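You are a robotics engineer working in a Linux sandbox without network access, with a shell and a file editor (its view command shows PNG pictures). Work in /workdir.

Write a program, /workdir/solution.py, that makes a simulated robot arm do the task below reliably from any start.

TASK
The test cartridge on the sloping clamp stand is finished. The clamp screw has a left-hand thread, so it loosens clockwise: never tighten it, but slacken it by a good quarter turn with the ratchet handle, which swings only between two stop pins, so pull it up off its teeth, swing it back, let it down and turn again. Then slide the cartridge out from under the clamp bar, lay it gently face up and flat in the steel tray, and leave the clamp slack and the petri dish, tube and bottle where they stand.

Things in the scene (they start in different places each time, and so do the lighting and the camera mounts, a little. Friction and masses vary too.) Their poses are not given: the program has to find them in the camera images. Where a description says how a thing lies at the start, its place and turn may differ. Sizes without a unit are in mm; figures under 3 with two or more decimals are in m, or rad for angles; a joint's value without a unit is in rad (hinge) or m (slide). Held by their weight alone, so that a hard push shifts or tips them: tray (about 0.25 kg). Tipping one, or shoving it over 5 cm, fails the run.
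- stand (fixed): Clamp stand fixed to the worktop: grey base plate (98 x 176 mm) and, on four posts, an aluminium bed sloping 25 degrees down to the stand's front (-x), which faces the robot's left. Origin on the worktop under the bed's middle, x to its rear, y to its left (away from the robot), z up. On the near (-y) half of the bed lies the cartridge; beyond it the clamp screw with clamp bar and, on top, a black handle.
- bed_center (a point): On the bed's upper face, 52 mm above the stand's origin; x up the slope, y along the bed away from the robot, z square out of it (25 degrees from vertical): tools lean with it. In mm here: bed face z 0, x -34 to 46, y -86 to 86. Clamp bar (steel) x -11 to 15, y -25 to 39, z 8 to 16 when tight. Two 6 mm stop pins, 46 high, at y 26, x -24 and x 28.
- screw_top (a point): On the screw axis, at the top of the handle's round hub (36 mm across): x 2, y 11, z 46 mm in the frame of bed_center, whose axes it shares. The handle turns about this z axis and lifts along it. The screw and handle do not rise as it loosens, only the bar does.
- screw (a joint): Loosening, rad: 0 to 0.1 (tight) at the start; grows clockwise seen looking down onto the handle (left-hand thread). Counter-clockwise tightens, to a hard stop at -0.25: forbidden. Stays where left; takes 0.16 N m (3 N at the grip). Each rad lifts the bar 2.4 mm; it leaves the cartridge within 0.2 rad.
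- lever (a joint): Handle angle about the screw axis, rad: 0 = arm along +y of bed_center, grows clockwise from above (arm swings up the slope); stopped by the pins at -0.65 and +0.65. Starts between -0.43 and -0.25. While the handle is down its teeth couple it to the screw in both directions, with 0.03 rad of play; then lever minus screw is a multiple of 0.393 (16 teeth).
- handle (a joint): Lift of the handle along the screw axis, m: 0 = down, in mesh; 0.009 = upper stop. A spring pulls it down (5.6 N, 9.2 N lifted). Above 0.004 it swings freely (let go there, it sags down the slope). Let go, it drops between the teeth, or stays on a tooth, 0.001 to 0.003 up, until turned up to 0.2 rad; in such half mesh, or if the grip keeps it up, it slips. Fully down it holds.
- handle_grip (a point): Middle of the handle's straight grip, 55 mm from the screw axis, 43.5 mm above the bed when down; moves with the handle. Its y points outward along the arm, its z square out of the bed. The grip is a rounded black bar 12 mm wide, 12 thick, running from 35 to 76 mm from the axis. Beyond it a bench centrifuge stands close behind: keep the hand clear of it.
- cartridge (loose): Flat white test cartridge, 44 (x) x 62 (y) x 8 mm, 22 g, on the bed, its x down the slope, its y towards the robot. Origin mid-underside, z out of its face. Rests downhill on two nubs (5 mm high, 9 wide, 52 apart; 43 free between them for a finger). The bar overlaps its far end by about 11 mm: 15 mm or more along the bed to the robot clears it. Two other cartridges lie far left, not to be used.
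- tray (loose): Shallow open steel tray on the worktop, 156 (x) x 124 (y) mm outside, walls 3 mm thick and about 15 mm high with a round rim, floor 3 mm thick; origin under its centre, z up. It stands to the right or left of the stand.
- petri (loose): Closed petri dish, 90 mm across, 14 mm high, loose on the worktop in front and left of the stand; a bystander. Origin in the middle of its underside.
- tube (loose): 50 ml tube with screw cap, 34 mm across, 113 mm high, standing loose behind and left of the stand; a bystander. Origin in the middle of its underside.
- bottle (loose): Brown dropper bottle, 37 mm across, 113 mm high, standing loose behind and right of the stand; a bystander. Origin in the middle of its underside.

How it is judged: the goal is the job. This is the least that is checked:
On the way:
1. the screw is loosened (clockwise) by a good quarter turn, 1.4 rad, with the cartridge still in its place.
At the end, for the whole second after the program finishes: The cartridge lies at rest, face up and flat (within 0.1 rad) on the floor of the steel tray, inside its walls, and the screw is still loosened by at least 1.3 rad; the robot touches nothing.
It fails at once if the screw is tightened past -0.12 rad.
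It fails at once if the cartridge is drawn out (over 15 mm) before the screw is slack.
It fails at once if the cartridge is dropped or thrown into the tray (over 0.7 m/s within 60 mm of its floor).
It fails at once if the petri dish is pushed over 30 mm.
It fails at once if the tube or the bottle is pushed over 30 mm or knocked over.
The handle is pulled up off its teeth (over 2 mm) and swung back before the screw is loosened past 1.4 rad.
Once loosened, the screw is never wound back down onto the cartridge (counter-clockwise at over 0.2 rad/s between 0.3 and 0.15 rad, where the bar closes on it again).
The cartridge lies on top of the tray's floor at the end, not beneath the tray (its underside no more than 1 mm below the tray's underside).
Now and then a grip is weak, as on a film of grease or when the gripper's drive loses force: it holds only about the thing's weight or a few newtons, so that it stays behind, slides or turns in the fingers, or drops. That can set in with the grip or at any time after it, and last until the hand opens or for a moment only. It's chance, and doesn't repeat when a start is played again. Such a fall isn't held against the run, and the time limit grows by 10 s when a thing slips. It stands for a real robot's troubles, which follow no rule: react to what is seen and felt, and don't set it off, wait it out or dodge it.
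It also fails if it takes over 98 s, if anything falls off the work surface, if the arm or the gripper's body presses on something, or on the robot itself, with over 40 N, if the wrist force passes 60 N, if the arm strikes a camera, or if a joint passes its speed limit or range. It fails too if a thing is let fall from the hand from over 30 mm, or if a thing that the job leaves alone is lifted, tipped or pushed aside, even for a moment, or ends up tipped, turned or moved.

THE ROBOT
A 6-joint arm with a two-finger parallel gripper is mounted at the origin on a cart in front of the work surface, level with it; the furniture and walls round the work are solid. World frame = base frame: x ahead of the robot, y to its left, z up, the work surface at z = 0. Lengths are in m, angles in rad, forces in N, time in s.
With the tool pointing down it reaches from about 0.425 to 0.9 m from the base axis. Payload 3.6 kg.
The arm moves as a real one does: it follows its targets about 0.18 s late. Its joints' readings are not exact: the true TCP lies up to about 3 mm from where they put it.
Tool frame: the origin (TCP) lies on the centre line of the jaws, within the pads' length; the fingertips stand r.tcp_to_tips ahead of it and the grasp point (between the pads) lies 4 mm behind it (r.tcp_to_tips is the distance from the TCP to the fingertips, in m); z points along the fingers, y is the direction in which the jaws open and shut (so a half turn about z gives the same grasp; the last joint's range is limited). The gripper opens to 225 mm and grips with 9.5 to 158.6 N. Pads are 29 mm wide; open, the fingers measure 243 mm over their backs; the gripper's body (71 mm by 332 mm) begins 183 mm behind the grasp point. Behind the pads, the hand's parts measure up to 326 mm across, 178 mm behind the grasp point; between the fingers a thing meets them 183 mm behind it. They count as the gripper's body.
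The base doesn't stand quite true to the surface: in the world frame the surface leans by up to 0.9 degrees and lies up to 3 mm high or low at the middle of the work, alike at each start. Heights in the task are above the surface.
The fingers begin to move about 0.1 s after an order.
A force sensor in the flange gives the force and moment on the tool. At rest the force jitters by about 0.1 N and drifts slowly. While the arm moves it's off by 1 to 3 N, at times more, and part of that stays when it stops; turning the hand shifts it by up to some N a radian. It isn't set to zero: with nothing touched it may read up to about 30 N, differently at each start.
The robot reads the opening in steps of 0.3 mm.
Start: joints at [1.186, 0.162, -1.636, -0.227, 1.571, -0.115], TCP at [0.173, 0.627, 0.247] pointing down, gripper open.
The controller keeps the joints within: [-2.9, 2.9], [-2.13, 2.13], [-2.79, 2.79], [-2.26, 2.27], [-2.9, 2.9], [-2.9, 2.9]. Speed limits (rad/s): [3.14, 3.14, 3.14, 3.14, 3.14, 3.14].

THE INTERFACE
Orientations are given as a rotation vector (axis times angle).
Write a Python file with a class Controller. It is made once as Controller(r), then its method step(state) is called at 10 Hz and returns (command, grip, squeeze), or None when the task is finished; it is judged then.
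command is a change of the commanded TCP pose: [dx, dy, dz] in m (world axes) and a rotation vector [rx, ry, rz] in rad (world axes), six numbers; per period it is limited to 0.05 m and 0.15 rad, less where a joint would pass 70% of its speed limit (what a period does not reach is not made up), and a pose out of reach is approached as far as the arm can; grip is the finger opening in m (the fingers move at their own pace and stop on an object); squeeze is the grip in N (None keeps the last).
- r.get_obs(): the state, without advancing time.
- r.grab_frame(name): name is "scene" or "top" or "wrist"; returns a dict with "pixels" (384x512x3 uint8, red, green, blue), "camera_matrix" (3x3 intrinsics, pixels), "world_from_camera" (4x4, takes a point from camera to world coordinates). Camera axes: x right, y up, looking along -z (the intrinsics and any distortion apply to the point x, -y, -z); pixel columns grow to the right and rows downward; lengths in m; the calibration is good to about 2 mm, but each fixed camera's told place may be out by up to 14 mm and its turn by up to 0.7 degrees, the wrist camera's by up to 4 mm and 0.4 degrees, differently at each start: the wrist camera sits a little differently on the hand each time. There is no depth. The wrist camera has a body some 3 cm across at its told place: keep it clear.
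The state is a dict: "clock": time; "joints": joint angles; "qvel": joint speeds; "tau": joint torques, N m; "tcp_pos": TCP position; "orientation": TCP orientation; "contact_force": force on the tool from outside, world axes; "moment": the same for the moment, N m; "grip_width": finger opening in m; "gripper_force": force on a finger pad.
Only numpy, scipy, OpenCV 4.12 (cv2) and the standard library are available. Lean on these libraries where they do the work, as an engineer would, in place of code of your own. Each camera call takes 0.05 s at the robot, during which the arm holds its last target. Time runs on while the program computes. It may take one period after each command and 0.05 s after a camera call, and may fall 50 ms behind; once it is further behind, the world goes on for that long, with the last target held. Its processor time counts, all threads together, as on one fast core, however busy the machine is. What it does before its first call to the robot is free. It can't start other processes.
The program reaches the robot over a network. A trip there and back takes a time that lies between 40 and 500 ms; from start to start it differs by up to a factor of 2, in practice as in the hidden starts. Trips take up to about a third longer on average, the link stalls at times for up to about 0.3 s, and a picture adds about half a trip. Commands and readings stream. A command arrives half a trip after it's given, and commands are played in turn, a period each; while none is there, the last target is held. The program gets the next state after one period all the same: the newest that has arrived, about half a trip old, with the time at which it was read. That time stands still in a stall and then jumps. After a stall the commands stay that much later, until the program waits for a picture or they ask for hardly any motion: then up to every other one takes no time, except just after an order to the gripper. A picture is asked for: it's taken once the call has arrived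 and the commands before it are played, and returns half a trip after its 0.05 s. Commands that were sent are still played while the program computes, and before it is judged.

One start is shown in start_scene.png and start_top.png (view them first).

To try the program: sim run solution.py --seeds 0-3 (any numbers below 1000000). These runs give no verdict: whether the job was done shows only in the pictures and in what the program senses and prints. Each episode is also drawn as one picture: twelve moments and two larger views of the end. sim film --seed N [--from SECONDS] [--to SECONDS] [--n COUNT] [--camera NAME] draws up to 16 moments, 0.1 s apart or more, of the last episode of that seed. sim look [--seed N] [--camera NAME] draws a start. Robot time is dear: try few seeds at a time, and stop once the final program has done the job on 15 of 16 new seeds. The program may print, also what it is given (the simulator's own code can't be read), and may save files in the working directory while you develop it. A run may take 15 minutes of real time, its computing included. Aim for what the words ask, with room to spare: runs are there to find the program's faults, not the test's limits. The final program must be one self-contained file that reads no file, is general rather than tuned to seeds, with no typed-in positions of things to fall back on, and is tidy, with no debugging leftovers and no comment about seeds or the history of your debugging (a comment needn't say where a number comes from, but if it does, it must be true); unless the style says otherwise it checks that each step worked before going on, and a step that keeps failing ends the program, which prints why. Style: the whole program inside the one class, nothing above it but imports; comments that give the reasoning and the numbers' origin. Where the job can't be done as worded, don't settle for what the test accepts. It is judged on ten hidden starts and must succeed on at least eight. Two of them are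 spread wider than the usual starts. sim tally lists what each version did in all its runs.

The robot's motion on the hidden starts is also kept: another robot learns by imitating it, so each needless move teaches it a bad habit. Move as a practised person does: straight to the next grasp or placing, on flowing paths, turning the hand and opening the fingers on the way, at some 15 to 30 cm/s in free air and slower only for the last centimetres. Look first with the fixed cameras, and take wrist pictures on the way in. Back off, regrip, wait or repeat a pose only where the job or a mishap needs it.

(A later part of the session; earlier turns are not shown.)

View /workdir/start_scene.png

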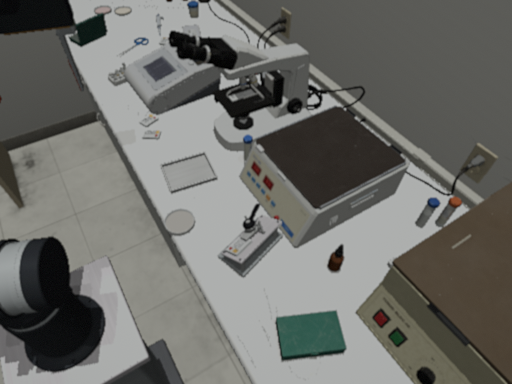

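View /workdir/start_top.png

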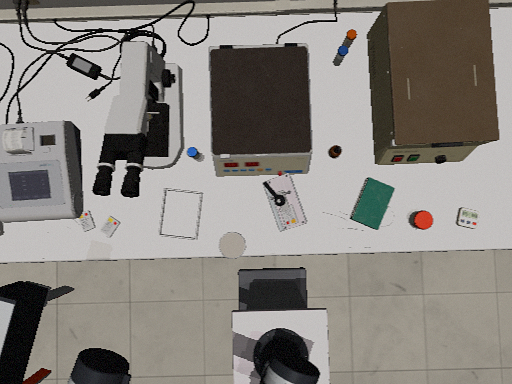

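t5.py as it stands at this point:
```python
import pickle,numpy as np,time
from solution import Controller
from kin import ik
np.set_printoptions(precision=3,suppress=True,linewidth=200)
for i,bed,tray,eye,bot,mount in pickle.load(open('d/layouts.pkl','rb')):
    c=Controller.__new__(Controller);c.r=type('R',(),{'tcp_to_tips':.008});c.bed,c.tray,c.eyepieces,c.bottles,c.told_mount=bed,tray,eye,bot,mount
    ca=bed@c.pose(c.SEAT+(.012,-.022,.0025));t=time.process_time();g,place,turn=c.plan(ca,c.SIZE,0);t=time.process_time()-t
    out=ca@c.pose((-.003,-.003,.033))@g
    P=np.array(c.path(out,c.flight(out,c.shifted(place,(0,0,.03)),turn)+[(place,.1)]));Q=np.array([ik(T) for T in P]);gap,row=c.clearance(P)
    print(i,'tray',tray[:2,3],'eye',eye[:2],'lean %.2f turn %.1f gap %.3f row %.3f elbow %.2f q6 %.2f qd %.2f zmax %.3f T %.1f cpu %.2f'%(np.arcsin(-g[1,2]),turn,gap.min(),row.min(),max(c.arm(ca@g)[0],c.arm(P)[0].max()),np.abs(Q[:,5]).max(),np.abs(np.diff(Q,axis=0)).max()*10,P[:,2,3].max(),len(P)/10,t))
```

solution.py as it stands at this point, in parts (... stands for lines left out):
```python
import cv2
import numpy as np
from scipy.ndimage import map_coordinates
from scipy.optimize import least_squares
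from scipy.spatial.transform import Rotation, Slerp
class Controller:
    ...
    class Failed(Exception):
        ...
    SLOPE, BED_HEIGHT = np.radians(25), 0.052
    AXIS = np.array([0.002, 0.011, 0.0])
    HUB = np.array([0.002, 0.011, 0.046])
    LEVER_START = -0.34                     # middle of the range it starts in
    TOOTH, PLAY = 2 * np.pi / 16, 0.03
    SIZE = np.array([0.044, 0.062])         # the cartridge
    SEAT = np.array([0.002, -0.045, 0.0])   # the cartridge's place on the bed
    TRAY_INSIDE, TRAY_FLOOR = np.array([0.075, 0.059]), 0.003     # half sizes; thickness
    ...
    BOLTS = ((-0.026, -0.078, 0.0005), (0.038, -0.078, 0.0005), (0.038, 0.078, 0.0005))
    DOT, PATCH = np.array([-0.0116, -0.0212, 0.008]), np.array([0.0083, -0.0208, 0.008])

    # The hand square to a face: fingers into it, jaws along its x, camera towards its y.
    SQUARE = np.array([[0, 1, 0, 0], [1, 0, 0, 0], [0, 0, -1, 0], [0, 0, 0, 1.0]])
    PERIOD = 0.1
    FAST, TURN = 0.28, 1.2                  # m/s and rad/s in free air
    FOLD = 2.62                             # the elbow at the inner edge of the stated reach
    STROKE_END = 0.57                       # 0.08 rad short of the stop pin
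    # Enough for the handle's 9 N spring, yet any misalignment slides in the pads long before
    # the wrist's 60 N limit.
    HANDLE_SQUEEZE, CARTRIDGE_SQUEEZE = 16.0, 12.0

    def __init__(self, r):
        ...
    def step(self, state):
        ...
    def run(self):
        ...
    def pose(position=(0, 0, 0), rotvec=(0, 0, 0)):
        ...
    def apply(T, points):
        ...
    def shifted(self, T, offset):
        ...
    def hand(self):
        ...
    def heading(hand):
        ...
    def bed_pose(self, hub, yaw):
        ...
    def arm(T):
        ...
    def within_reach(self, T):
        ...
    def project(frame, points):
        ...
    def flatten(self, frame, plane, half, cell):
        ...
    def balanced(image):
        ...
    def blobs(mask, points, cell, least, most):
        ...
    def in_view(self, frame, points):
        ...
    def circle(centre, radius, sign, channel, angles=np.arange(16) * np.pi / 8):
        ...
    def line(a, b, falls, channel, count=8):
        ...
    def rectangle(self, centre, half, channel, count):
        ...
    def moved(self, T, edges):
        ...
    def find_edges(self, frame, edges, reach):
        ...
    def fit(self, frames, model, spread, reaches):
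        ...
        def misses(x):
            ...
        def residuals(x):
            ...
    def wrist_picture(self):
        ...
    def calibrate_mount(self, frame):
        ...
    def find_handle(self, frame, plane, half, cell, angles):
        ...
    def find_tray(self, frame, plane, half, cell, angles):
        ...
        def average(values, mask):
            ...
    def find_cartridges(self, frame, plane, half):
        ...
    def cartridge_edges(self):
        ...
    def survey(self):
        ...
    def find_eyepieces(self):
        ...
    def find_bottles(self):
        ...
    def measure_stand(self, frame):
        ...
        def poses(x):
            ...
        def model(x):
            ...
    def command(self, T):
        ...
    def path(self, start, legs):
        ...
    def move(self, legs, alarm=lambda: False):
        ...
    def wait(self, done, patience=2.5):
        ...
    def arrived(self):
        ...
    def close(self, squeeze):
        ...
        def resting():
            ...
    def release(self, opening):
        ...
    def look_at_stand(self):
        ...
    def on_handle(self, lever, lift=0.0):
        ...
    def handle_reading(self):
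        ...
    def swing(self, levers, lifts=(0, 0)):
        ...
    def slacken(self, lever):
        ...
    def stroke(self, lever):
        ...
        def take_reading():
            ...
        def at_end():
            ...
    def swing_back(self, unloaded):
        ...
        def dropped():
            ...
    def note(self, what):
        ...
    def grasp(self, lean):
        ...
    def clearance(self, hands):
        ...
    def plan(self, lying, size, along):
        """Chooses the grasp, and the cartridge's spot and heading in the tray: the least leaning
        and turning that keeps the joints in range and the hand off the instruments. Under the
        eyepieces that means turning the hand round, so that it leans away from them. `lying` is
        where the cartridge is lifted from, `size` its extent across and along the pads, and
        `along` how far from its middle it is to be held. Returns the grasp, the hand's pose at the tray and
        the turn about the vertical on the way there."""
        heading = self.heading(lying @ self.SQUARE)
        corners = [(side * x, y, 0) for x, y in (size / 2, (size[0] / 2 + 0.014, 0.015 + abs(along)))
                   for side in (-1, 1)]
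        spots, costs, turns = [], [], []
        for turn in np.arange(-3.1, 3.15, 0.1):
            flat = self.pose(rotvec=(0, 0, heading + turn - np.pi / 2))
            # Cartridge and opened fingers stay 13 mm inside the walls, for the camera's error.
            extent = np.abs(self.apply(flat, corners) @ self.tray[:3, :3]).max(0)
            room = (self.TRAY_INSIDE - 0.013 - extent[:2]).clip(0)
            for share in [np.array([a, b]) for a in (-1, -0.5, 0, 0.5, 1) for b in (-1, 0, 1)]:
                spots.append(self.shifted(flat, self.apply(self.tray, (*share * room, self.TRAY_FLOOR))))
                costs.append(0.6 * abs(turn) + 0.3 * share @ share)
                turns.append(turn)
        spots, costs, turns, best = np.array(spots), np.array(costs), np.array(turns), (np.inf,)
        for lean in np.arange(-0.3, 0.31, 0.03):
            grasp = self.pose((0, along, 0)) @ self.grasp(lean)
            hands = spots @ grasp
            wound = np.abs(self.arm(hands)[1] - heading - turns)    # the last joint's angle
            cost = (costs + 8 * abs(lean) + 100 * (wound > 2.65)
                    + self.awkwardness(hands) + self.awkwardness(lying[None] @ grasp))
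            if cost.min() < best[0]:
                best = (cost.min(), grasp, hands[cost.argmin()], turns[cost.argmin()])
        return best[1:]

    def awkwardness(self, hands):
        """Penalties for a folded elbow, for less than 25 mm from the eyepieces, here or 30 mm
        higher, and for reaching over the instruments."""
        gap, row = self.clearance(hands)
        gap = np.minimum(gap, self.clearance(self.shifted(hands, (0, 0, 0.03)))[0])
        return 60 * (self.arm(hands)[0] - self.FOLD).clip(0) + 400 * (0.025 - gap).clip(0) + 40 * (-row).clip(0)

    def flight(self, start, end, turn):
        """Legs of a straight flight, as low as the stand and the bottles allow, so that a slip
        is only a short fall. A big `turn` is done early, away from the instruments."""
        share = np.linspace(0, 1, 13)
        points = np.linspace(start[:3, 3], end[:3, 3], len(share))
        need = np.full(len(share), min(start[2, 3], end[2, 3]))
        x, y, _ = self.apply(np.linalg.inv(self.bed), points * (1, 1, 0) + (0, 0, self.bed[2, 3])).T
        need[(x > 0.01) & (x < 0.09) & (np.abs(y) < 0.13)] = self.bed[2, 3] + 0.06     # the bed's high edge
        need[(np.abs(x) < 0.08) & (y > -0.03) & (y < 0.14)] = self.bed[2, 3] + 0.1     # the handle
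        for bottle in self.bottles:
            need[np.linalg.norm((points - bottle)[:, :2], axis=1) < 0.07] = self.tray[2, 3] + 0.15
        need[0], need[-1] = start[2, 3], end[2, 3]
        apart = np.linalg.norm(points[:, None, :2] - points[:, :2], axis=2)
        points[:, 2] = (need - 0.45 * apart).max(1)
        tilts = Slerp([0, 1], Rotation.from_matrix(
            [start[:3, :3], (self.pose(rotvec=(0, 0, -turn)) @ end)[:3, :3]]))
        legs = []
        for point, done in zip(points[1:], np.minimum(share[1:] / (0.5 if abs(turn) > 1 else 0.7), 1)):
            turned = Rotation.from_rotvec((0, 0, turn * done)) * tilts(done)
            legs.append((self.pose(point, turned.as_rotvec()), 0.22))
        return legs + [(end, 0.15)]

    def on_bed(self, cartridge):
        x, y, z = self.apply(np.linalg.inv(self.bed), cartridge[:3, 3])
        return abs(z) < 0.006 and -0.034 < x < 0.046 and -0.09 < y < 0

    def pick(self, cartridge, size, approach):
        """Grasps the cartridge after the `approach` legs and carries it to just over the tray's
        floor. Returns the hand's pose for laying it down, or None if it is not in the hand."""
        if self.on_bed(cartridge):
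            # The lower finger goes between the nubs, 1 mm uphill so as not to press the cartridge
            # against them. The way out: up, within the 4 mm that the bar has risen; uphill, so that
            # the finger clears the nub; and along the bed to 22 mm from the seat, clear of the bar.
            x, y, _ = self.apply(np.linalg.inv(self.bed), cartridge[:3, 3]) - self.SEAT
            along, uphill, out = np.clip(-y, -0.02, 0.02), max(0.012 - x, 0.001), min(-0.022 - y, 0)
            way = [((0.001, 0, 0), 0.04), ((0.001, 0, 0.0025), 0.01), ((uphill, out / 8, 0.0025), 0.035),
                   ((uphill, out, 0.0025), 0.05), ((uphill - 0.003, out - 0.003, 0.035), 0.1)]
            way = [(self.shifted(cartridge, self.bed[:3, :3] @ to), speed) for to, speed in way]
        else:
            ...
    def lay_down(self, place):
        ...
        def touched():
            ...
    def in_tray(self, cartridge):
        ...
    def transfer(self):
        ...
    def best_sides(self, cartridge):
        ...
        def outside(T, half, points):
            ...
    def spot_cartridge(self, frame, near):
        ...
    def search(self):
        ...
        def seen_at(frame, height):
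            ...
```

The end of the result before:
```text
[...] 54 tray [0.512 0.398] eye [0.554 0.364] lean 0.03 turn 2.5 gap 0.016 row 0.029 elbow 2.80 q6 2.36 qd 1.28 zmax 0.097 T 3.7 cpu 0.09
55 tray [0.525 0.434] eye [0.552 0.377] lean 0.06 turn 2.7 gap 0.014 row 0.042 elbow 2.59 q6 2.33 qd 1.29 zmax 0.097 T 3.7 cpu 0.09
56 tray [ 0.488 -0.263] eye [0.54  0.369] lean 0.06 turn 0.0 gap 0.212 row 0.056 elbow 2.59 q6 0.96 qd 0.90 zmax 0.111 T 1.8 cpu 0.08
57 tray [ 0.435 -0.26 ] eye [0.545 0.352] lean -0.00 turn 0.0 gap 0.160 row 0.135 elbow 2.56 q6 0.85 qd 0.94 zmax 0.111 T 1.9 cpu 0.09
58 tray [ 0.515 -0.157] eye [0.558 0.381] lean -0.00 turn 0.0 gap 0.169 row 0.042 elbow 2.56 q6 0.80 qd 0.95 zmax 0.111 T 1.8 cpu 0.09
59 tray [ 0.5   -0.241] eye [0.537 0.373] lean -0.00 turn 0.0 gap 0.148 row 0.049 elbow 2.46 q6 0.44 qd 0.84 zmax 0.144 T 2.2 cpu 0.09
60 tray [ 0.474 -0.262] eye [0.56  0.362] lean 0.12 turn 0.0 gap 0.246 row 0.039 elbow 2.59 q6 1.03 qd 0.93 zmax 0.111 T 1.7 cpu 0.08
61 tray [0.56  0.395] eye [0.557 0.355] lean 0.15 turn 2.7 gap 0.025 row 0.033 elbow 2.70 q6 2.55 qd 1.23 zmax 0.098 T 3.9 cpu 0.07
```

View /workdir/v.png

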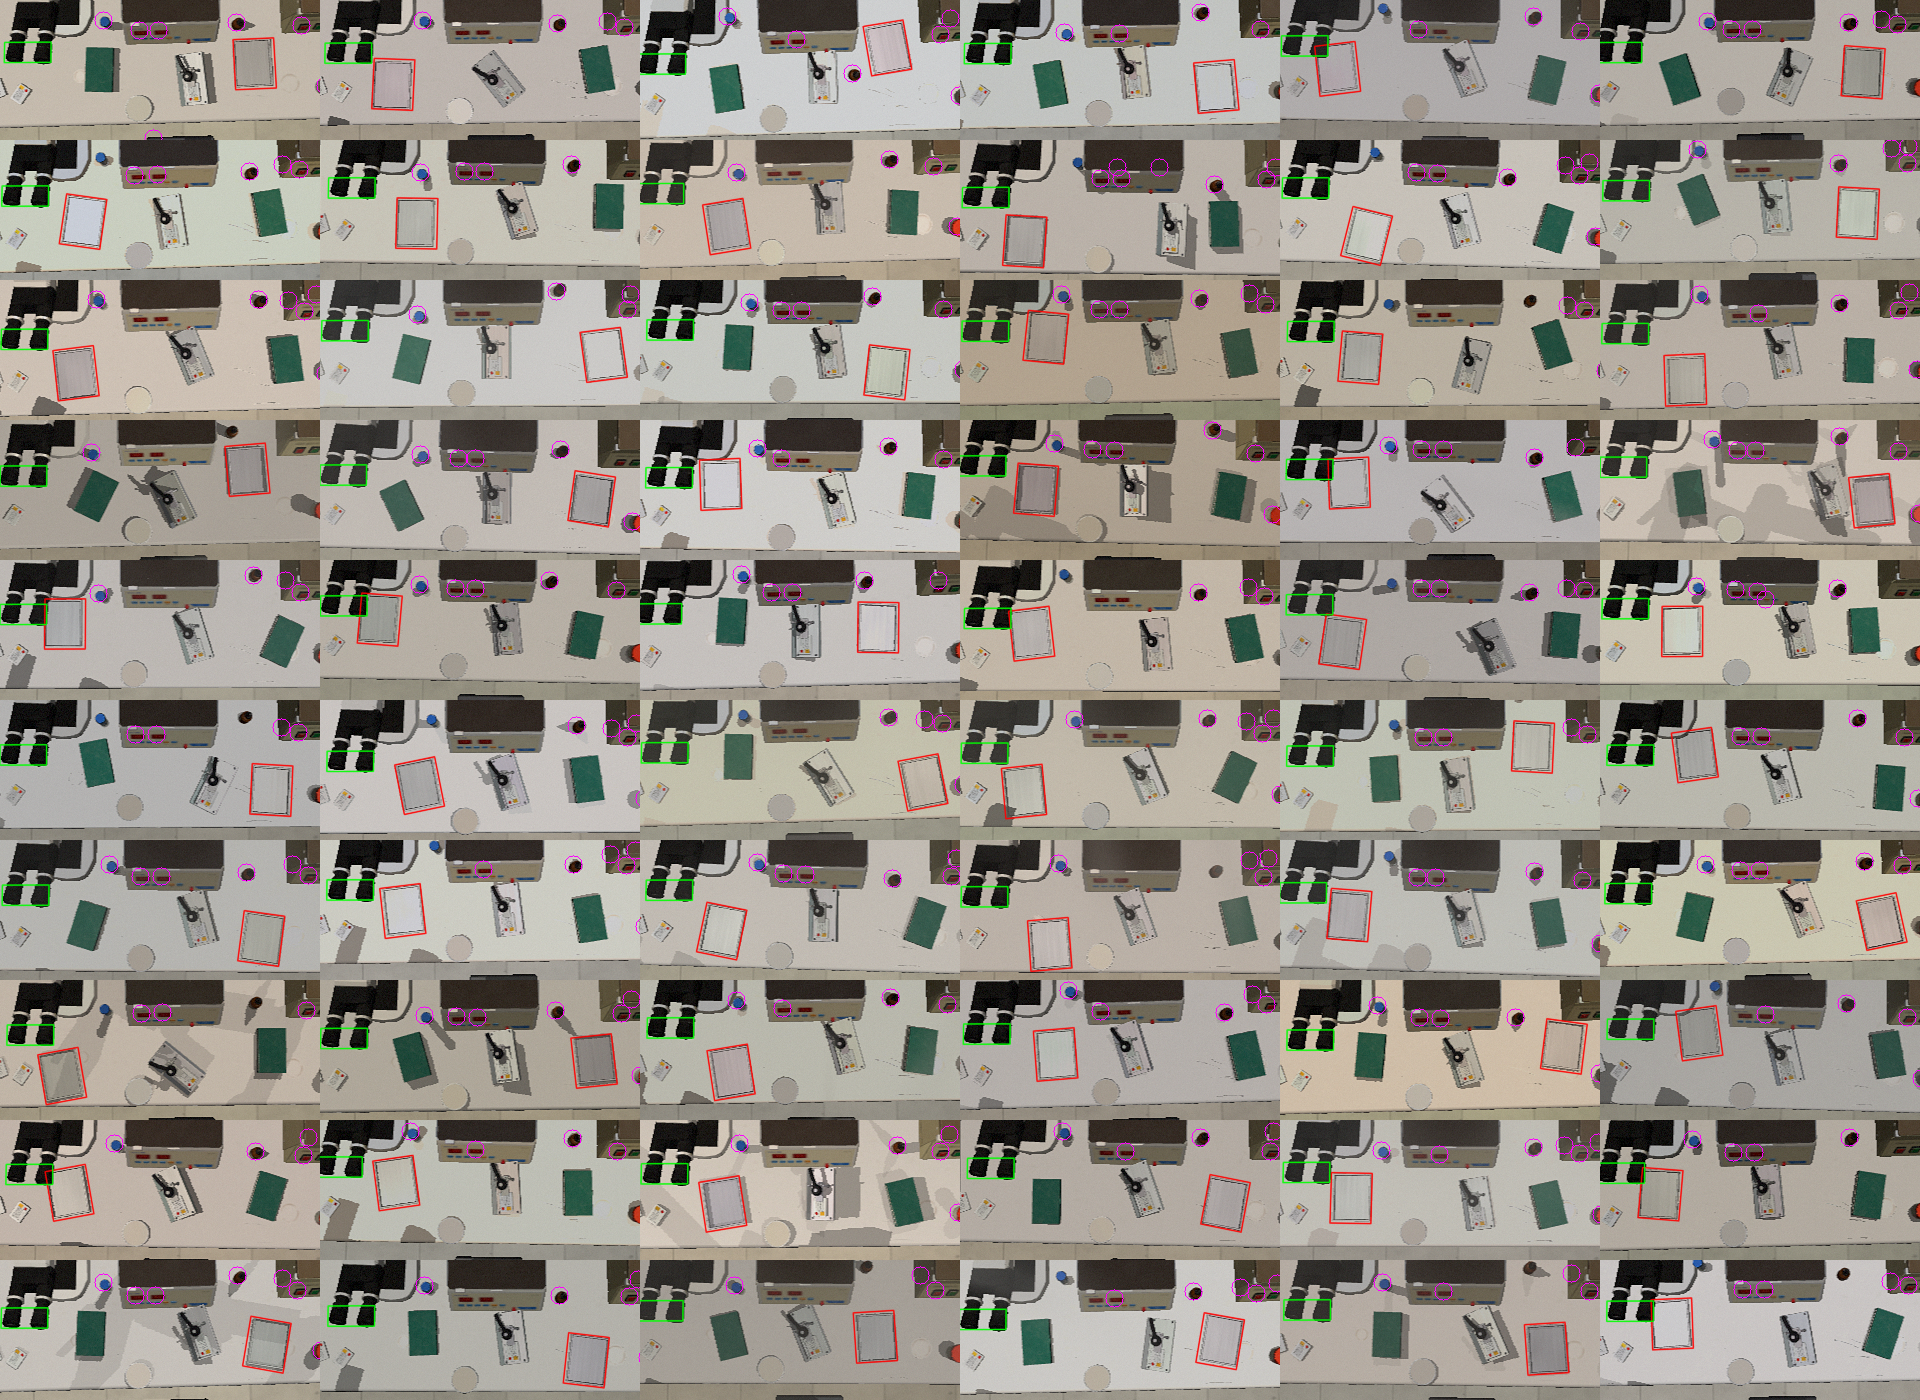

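```bash
cd /workdir; cp solution.py probe3.py; cat >> probe3.py <<'E'

Base=Controller
class Controller(Base):
    def run(s):
        s.opening=.05
        for lean,tilt,z in ((0,.436,.065),(-.2,.436,.065),(-.2,0,.02)):
            def P(r): return s.pose(rotvec=(0,0,1.1))@s.pose((r,0,z),(0,0,.2-np.pi/2))@s.pose(rotvec=(0,-tilt,0))@s.SQUARE@s.pose(rotvec=(0,-lean,0))
            rs=np.arange(.6,.3,-.002);e=np.array([s.arm(P(r))[0] for r in rs]);r0=rs[e<2.55][-1];r1=rs[e<2.775][-1]
            yield from s.move([(P(r0),.28)])
            for T in s.path(s.target,[(P(r1),.04)]):
                yield s.command(T)
            yield from s.wait(lambda:False,.7)
            print(r1,s.state['joints'].round(3),s.state['tau'].round(1),(s.state['tcp_pos']-s.target[:3,3]).round(4),s.state['contact_force'].round(1))
E
sim run probe3.py --seeds 0; sim film --seed 0 --from 3 --n 4 --camera scene
```

```text
seed 0: ran (14.9 s)
  peaks (forces smoothed over 0.04 s; joint_speed as a share of its limit): {'wrist_N': 3.73, 'joint_speed': 0.34}
  printed:
    0.33599999999999974 [ 1.357 -0.254 -2.772 -0.921  1.135  0.062] [ 12.8 -38.3  13.6  -4.5  -1.3   1.9] [0.0004 0.0002 0.0006] [  7.1  13.5 -22.1]
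    0.47199999999999986 [ 1.27   0.297 -2.772 -1.732  1.151 -0.124] [ 12.5 -60.1  -0.4 -18.7  -3.7   1.9] [0.0001 0.0003 0.0005] [  6.8  13.8 -20.4]
    0.46799999999999986 [ 0.871  0.285 -2.771 -1.668  1.654 -0.421] [-13.5 -59.6   0.1 -18.7   2.1  -1.8] [0.0001 0.0003 0.0005] [  7.   13.5 -20.2]
seed 0 drawn, picture: /workdir/pics/film_10_0.png
1 run
picture: /workdir/pics/part_0_0.png
```

```bash
cd /workdir; python3 - <<'E'
s=open('solution.py').read()
def cut(a,b,new):
    global s
    i=s.index(a);j=s.index(b,i) if b else len(s);s=s[:i]+new+s[j:]
def rep(a,b):
    global s
    assert a in s,a
    s=s.replace(a,b)
rep("FOLD = 2.62                             # the elbow at the inner edge of the stated reach","FOLD = 2.69                             # the elbow's bend, 0.1 rad short of its limit")
cut('    def awkwardness','    def on_bed','''    def awkwardness(self, hands):
        """Penalties for a folded elbow, for less than 20 mm from the eyepieces, and for reaching
        over the instruments."""
        gap, row = self.clearance(hands)
        return 150 * (self.arm(hands)[0] - self.FOLD).clip(0) + 400 * (0.02 - gap).clip(0) + 40 * (-row).clip(0)

    def flight(self, start, end, turn):
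        """Legs of a flight that turns by `turn` about the vertical. It runs as low as the stand
        and the bottles allow, so that a slip is only a short fall. It is straight and turns
        evenly, unless a bow, another timing or a spell upright makes it less awkward."""
        share = np.linspace(0, 1, 17)
        # High spots: the bed's upper edge, the pins, the hub, the handle's end; the bottles' tops.
        tops = self.apply(self.bed, [(0.046, y, 0) for y in np.linspace(-0.086, 0.086, 7)] + [
            (-0.024, 0.026, 0.046), (0.028, 0.026, 0.046), self.HUB, (0.043, 0.075, 0.05)])
        tops = np.vstack([tops] + [(*p[:2], self.tray[2, 3] + 0.113) for p in self.bottles])
        radii = np.where(np.arange(len(tops)) < 11, 0.05, 0.07)
        first, last = Rotation.from_matrix([start[:3, :3], (self.pose(rotvec=(0, 0, -turn)) @ end)[:3, :3]])
        upright = Rotation.from_euler("xz", (np.pi, self.heading(start)))
        tilts = [Slerp([0, 0.7, 1], Rotation.concatenate([first, last, last]))(share)] + [
            Slerp([0, 0.3, a, a + 0.3, 1], Rotation.concatenate([first, upright, upright, last, last]))(share)
            for a in (0.35, 0.6)]
        best = (np.inf,)
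        for bow in (0, 0.03, -0.03, -0.06):
            points = np.linspace(start[:3, 3], end[:3, 3], len(share))
            points[:, 0] += bow * np.sin(np.pi * share)
            near = np.linalg.norm(points[:, None, :2] - tops[:, :2], axis=2) < radii
            need = np.where(near, tops[:, 2] + 0.038, min(start[2, 3], end[2, 3])).max(1)
            need[0], need[-1] = start[2, 3], end[2, 3]
            points[:, 2] = (need - 0.45 * np.linalg.norm(points[:, None, :2] - points[:, :2], axis=2)).max(1)
            for i, tilt in enumerate(tilts):
                for j, window in enumerate(((0, 0.8), (0, 0.55), (0.25, 0.75), (0.3, 1), (0, 0.35))):
                    done = np.interp(share, window, (0, 1))
                    hands = np.tile(np.eye(4), (len(share), 1, 1))
                    hands[:, :3, :3] = (Rotation.from_rotvec(np.outer(done, (0, 0, turn))) * tilt).as_matrix()
                    hands[:, :3, 3] = points
                    cost = self.awkwardness(hands[1:-1]).max() + 12 * abs(bow) + 0.1 * (i + j)
                    if cost < best[0]:
                        best = (cost, hands)
        return [(T, 0.22) for T in best[1][1:]] + [(end, 0.15)]

''')
rep('''            cost = (costs + 8 * abs(lean) + 100 * (wound > 2.65)
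                    + self.awkwardness(hands) + self.awkwardness(lying[None] @ grasp))''','''            at_tray = np.maximum(self.awkwardness(hands), self.awkwardness(self.shifted(hands, (0, 0, 0.03))))
            cost = costs + 8 * abs(lean) + 100 * (wound > 2.55) + at_tray + self.awkwardness(lying[None] @ grasp)''')
open('solution.py','w').write(s)
E
sed -i 's/;t=time.process_time()-t$//; s/;Q=np.array/;t=time.process_time()-t;Q=np.array/' t5.py; python3 t5.py | awk '$4>0.2||$5>0.2' | cut -d' ' -f1,2,3,4,5,8-
```

```text
2 tray [ 0.558 -0.223] 0.361] lean -0.00 turn 0.0 gap 0.176 row 0.008 elbow 2.57 q6 0.66 qd 0.84 zmax 0.109 T 1.9 cpu 0.09
3 tray [0.491 0.391] eye lean 0.09 turn 1.8 gap 0.015 row 0.026 elbow 2.70 q6 1.90 qd 1.13 zmax 0.097 T 2.7 cpu 0.10
4 tray [ 0.612 -0.199] 0.374] lean -0.00 turn 0.0 gap 0.119 row 0.004 elbow 2.46 q6 0.52 qd 0.76 zmax 0.151 T 2.5 cpu 0.09
5 tray [ 0.482 -0.227] 0.361] lean -0.00 turn 0.0 gap 0.124 row 0.109 elbow 2.45 q6 0.74 qd 0.86 zmax 0.109 T 2.0 cpu 0.11
6 tray [0.543 0.445] eye 0.369] lean 0.06 turn 2.1 gap 0.015 row 0.029 elbow 2.63 q6 2.01 qd 1.25 zmax 0.097 T 3.4 cpu 0.12
7 tray [ 0.53  [0.554 0.384] lean -0.00 turn 0.0 gap 0.112 row 0.007 elbow 2.29 q6 0.67 qd 0.75 zmax 0.109 T 2.1 cpu 0.11
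8 tray [0.5   [0.545 0.367] lean -0.00 turn 0.7 gap 0.023 row 0.001 elbow 2.50 q6 0.39 qd 0.61 zmax 0.096 T 2.1 cpu 0.11
9 tray [0.494 0.311] eye lean -0.00 turn -0.3 gap 0.029 row 0.115 elbow 2.59 q6 0.47 qd 0.48 zmax 0.096 T 2.3 cpu 0.09
10 tray [0.483 0.346] eye lean -0.00 turn -0.3 gap 0.029 row 0.122 elbow 2.48 q6 0.63 qd 0.48 zmax 0.096 T 2.3 cpu 0.10
11 tray [0.434 0.419] eye lean -0.00 turn 0.0 gap 0.023 row 0.115 elbow 2.60 q6 0.68 qd 0.41 zmax 0.096 T 2.9 cpu 0.13
12 tray [0.452 0.346] eye lean -0.00 turn 0.0 gap 0.030 row 0.095 elbow 2.60 q6 0.26 qd 0.41 zmax 0.096 T 2.2 cpu 0.13
13 tray [ 0.527 -0.233] 0.365] lean -0.00 turn 0.0 gap 0.098 row 0.093 elbow 2.35 q6 0.61 qd 0.79 zmax 0.109 T 2.1 cpu 0.12
14 tray [0.461 0.382] eye lean -0.00 turn 0.2 gap 0.021 row 0.078 elbow 2.66 q6 0.25 qd 0.35 zmax 0.096 T 2.5 cpu 0.12
15 tray [ 0.521 -0.32 [0.558 0.368] lean -0.00 turn 0.0 gap 0.116 row 0.081 elbow 2.41 q6 0.73 qd 0.77 zmax 0.108 T 2.4 cpu 0.12
16 tray [ 0.462 -0.196]  0.355] lean -0.00 turn 0.0 gap 0.156 row 0.128 elbow 2.51 q6 0.71 qd 1.05 zmax 0.109 T 1.7 cpu 0.12
17 tray [0.582 0.349] eye lean 0.18 turn 2.9 gap 0.018 row 0.055 elbow 2.60 q6 2.61 qd 1.11 zmax 0.098 T 3.5 cpu 0.12
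18 tray [0.513 0.367] eye lean -0.09 turn 1.0 gap 0.024 row -0.000 elbow 2.56 q6 0.48 qd 0.91 zmax 0.097 T 2.3 cpu 0.12
19 tray [0.438 0.35 ] 0.367] lean -0.00 turn 0.0 gap 0.027 row 0.144 elbow 2.48 q6 0.38 qd 0.40 zmax 0.096 T 2.2 cpu 0.12
20 tray [ 0.606 -0.199] 0.371] lean -0.00 turn -0.4 gap 0.185 row -0.002 elbow 2.69 q6 0.52 qd 0.83 zmax 0.109 T 1.9 cpu 0.12
21 tray [ 0.507 -0.28 [0.547 0.372] lean -0.00 turn 0.0 gap 0.105 row 0.078 elbow 2.43 q6 0.59 qd 0.79 zmax 0.108 T 2.3 cpu 0.12
22 tray [0.558 0.367] eye lean 0.18 turn 2.6 gap 0.023 row 0.009 elbow 2.65 q6 2.50 qd 1.30 zmax 0.099 T 3.8 cpu 0.12
23 tray [0.54  0.382]  0.374] lean -0.12 turn 0.9 gap 0.023 row 0.004 elbow 2.55 q6 0.53 qd 0.80 zmax 0.097 T 2.2 cpu 0.12
24 tray [0.563 0.406] eye lean 0.12 turn 2.3 gap 0.023 row 0.035 elbow 2.66 q6 2.59 qd 1.27 zmax 0.132 T 3.4 cpu 0.12
25 tray [ 0.501 -0.28 [0.567 0.372] lean 0.03 turn 0.0 gap 0.313 row 0.054 elbow 2.66 q6 0.98 qd 1.47 zmax 0.109 T 1.6 cpu 0.12
26 tray [0.56  0.419] 0.372] lean 0.15 turn 2.6 gap 0.024 row 0.018 elbow 2.64 q6 2.56 qd 1.30 zmax 0.098 T 3.8 cpu 0.13
27 tray [0.575 0.437] eye 0.371] lean 0.12 turn 3.0 gap 0.024 row 0.053 elbow 2.65 q6 2.68 qd 1.24 zmax 0.098 T 4.0 cpu 0.12
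28 tray [ 0.546 -0.167]  0.384] lean -0.00 turn 0.0 gap 0.078 row 0.063 elbow 2.31 q6 0.41 qd 0.81 zmax 0.109 T 2.0 cpu 0.12
29 tray [0.527 0.397] eye lean 0.09 turn 2.7 gap 0.021 row -0.010 elbow 2.67 q6 2.50 qd 1.31 zmax 0.097 T 3.8 cpu 0.12
30 tray [0.5   [0.573 0.357] lean 0.12 turn 2.2 gap 0.025 row 0.008 elbow 2.66 q6 2.01 qd 1.02 zmax 0.097 T 3.8 cpu 0.13
31 tray [0.534 0.361] eye lean -0.06 turn 0.9 gap 0.022 row -0.007 elbow 2.61 q6 0.67 qd 0.50 zmax 0.096 T 2.5 cpu 0.13
32 tray [ 0.47  [0.548 0.372] lean -0.00 turn 0.0 gap 0.177 row 0.037 elbow 2.34 q6 0.52 qd 0.89 zmax 0.109 T 1.9 cpu 0.13
33 tray [0.486 0.302] eye lean -0.00 turn -0.3 gap 0.023 row 0.084 elbow 2.64 q6 0.46 qd 0.47 zmax 0.096 T 2.1 cpu 0.12
34 tray [ 0.495 -0.317] 0.368] lean 0.09 turn 0.0 gap 0.219 row 0.002 elbow 2.66 q6 1.20 qd 0.80 zmax 0.109 T 2.1 cpu 0.12
35 tray [0.467 0.422] eye lean -0.00 turn 0.0 gap 0.022 row 0.094 elbow 2.65 q6 0.27 qd 0.40 zmax 0.096 T 2.6 cpu 0.13
36 tray [ 0.615 -0.218] 0.355] lean -0.09 turn -0.2 gap 0.170 row -0.002 elbow 2.68 q6 0.46 qd 0.83 zmax 0.109 T 2.1 cpu 0.12
37 tray [0.59  0.319] 0.354] lean 0.24 turn 2.7 gap 0.025 row 0.020 elbow 2.63 q6 2.71 qd 1.40 zmax 0.100 T 3.8 cpu 0.12
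38 tray [ 0.441 -0.244] 0.366] lean -0.00 turn 0.0 gap 0.208 row 0.114 elbow 2.65 q6 0.91 qd 0.99 zmax 0.109 T 1.8 cpu 0.12
39 tray [0.536 0.359] eye 0.355] lean -0.12 turn 0.9 gap 0.022 row 0.002 elbow 2.65 q6 0.69 qd 0.62 zmax 0.097 T 2.3 cpu 0.12
40 tray [0.468 0.362] eye lean -0.00 turn 0.0 gap 0.022 row 0.138 elbow 2.38 q6 0.59 qd 0.38 zmax 0.096 T 2.2 cpu 0.12
41 tray [0.423 0.335] eye lean -0.00 turn 0.0 gap 0.035 row 0.120 elbow 2.60 q6 0.17 qd 0.43 zmax 0.096 T 2.1 cpu 0.12
42 tray [0.522 0.404] eye lean 0.03 turn 2.4 gap 0.017 row 0.036 elbow 2.66 q6 2.12 qd 1.25 zmax 0.096 T 3.1 cpu 0.13
43 tray [ 0.498 -0.313] 0.359] lean -0.00 turn 0.0 gap 0.247 row 0.063 elbow 2.68 q6 1.15 qd 0.82 zmax 0.109 T 1.9 cpu 0.12
44 tray [0.452 0.428] eye lean 0.24 turn 1.0 gap 0.021 row 0.001 elbow 2.69 q6 1.11 qd 0.62 zmax 0.098 T 2.7 cpu 0.12
45 tray [ 0.5  eye [0.539 0.37 ] lean -0.00 turn 0.0 gap 0.150 row 0.073 elbow 2.52 q6 0.81 qd 0.87 zmax 0.109 T 2.1 cpu 0.12
46 tray [0.464 0.331] eye lean -0.00 turn 0.0 gap 0.023 row 0.126 elbow 2.57 q6 0.23 qd 0.37 zmax 0.096 T 2.5 cpu 0.12
47 tray [0.524 0.316] eye 0.363] lean -0.00 turn -0.3 gap 0.028 row 0.120 elbow 2.47 q6 0.48 qd 0.49 zmax 0.096 T 1.9 cpu 0.12
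48 tray [ 0.549 -0.322] 0.354] lean -0.00 turn 0.0 gap 0.164 row 0.003 elbow 2.60 q6 0.91 qd 0.82 zmax 0.108 T 2.3 cpu 0.12
49 tray [0.596 0.304] eye lean -0.06 turn -0.1 gap 0.021 row 0.018 elbow 2.68 q6 0.20 qd 0.45 zmax 0.096 T 2.1 cpu 0.12
50 tray [0.53  0.404] 0.357] lean 0.09 turn 2.3 gap 0.022 row 0.049 elbow 2.64 q6 2.21 qd 1.28 zmax 0.097 T 3.5 cpu 0.12
51 tray [0.563 0.382] eye lean 0.12 turn 2.8 gap 0.020 row 0.051 elbow 2.64 q6 2.52 qd 1.26 zmax 0.098 T 3.7 cpu 0.13
52 tray [0.492 0.359] eye 0.369] lean -0.00 turn -0.2 gap 0.028 row 0.103 elbow 2.37 q6 0.76 qd 0.42 zmax 0.096 T 2.1 cpu 0.13
53 tray [ 0.492 -0.259] 0.354] lean -0.00 turn 0.0 gap 0.180 row 0.079 elbow 2.58 q6 0.98 qd 0.89 zmax 0.109 T 1.9 cpu 0.12
54 tray [0.512 0.398] eye lean -0.03 turn 0.7 gap 0.023 row -0.012 elbow 2.67 q6 0.41 qd 0.44 zmax 0.096 T 2.6 cpu 0.12
55 tray [0.525 0.434] eye lean -0.21 turn -0.1 gap 0.022 row 0.157 elbow 2.63 q6 0.72 qd 0.48 zmax 0.098 T 2.3 cpu 0.12
56 tray [ 0.488 -0.263]  0.369] lean -0.00 turn 0.0 gap 0.225 row 0.072 elbow 2.66 q6 0.99 qd 0.92 zmax 0.109 T 1.8 cpu 0.12
57 tray [ 0.435 -0.26 [0.545 0.352] lean -0.00 turn 0.0 gap 0.160 row 0.135 elbow 2.56 q6 0.85 qd 0.93 zmax 0.109 T 1.9 cpu 0.12
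58 tray [ 0.515 -0.157] 0.381] lean -0.00 turn 0.0 gap 0.168 row 0.042 elbow 2.56 q6 0.80 qd 0.93 zmax 0.109 T 1.8 cpu 0.12
59 tray [ 0.5  eye [0.537 0.373] lean -0.00 turn 0.0 gap 0.148 row 0.049 elbow 2.46 q6 0.44 qd 0.96 zmax 0.109 T 1.8 cpu 0.12
60 tray [ 0.474 -0.262]  0.362] lean 0.06 turn 0.0 gap 0.260 row 0.054 elbow 2.66 q6 1.06 qd 0.96 zmax 0.109 T 1.7 cpu 0.12
61 tray [0.56  0.395] 0.355] lean 0.12 turn 2.9 gap 0.024 row 0.013 elbow 2.67 q6 2.71 qd 1.31 zmax 0.098 T 4.0 cpu 0.12
```

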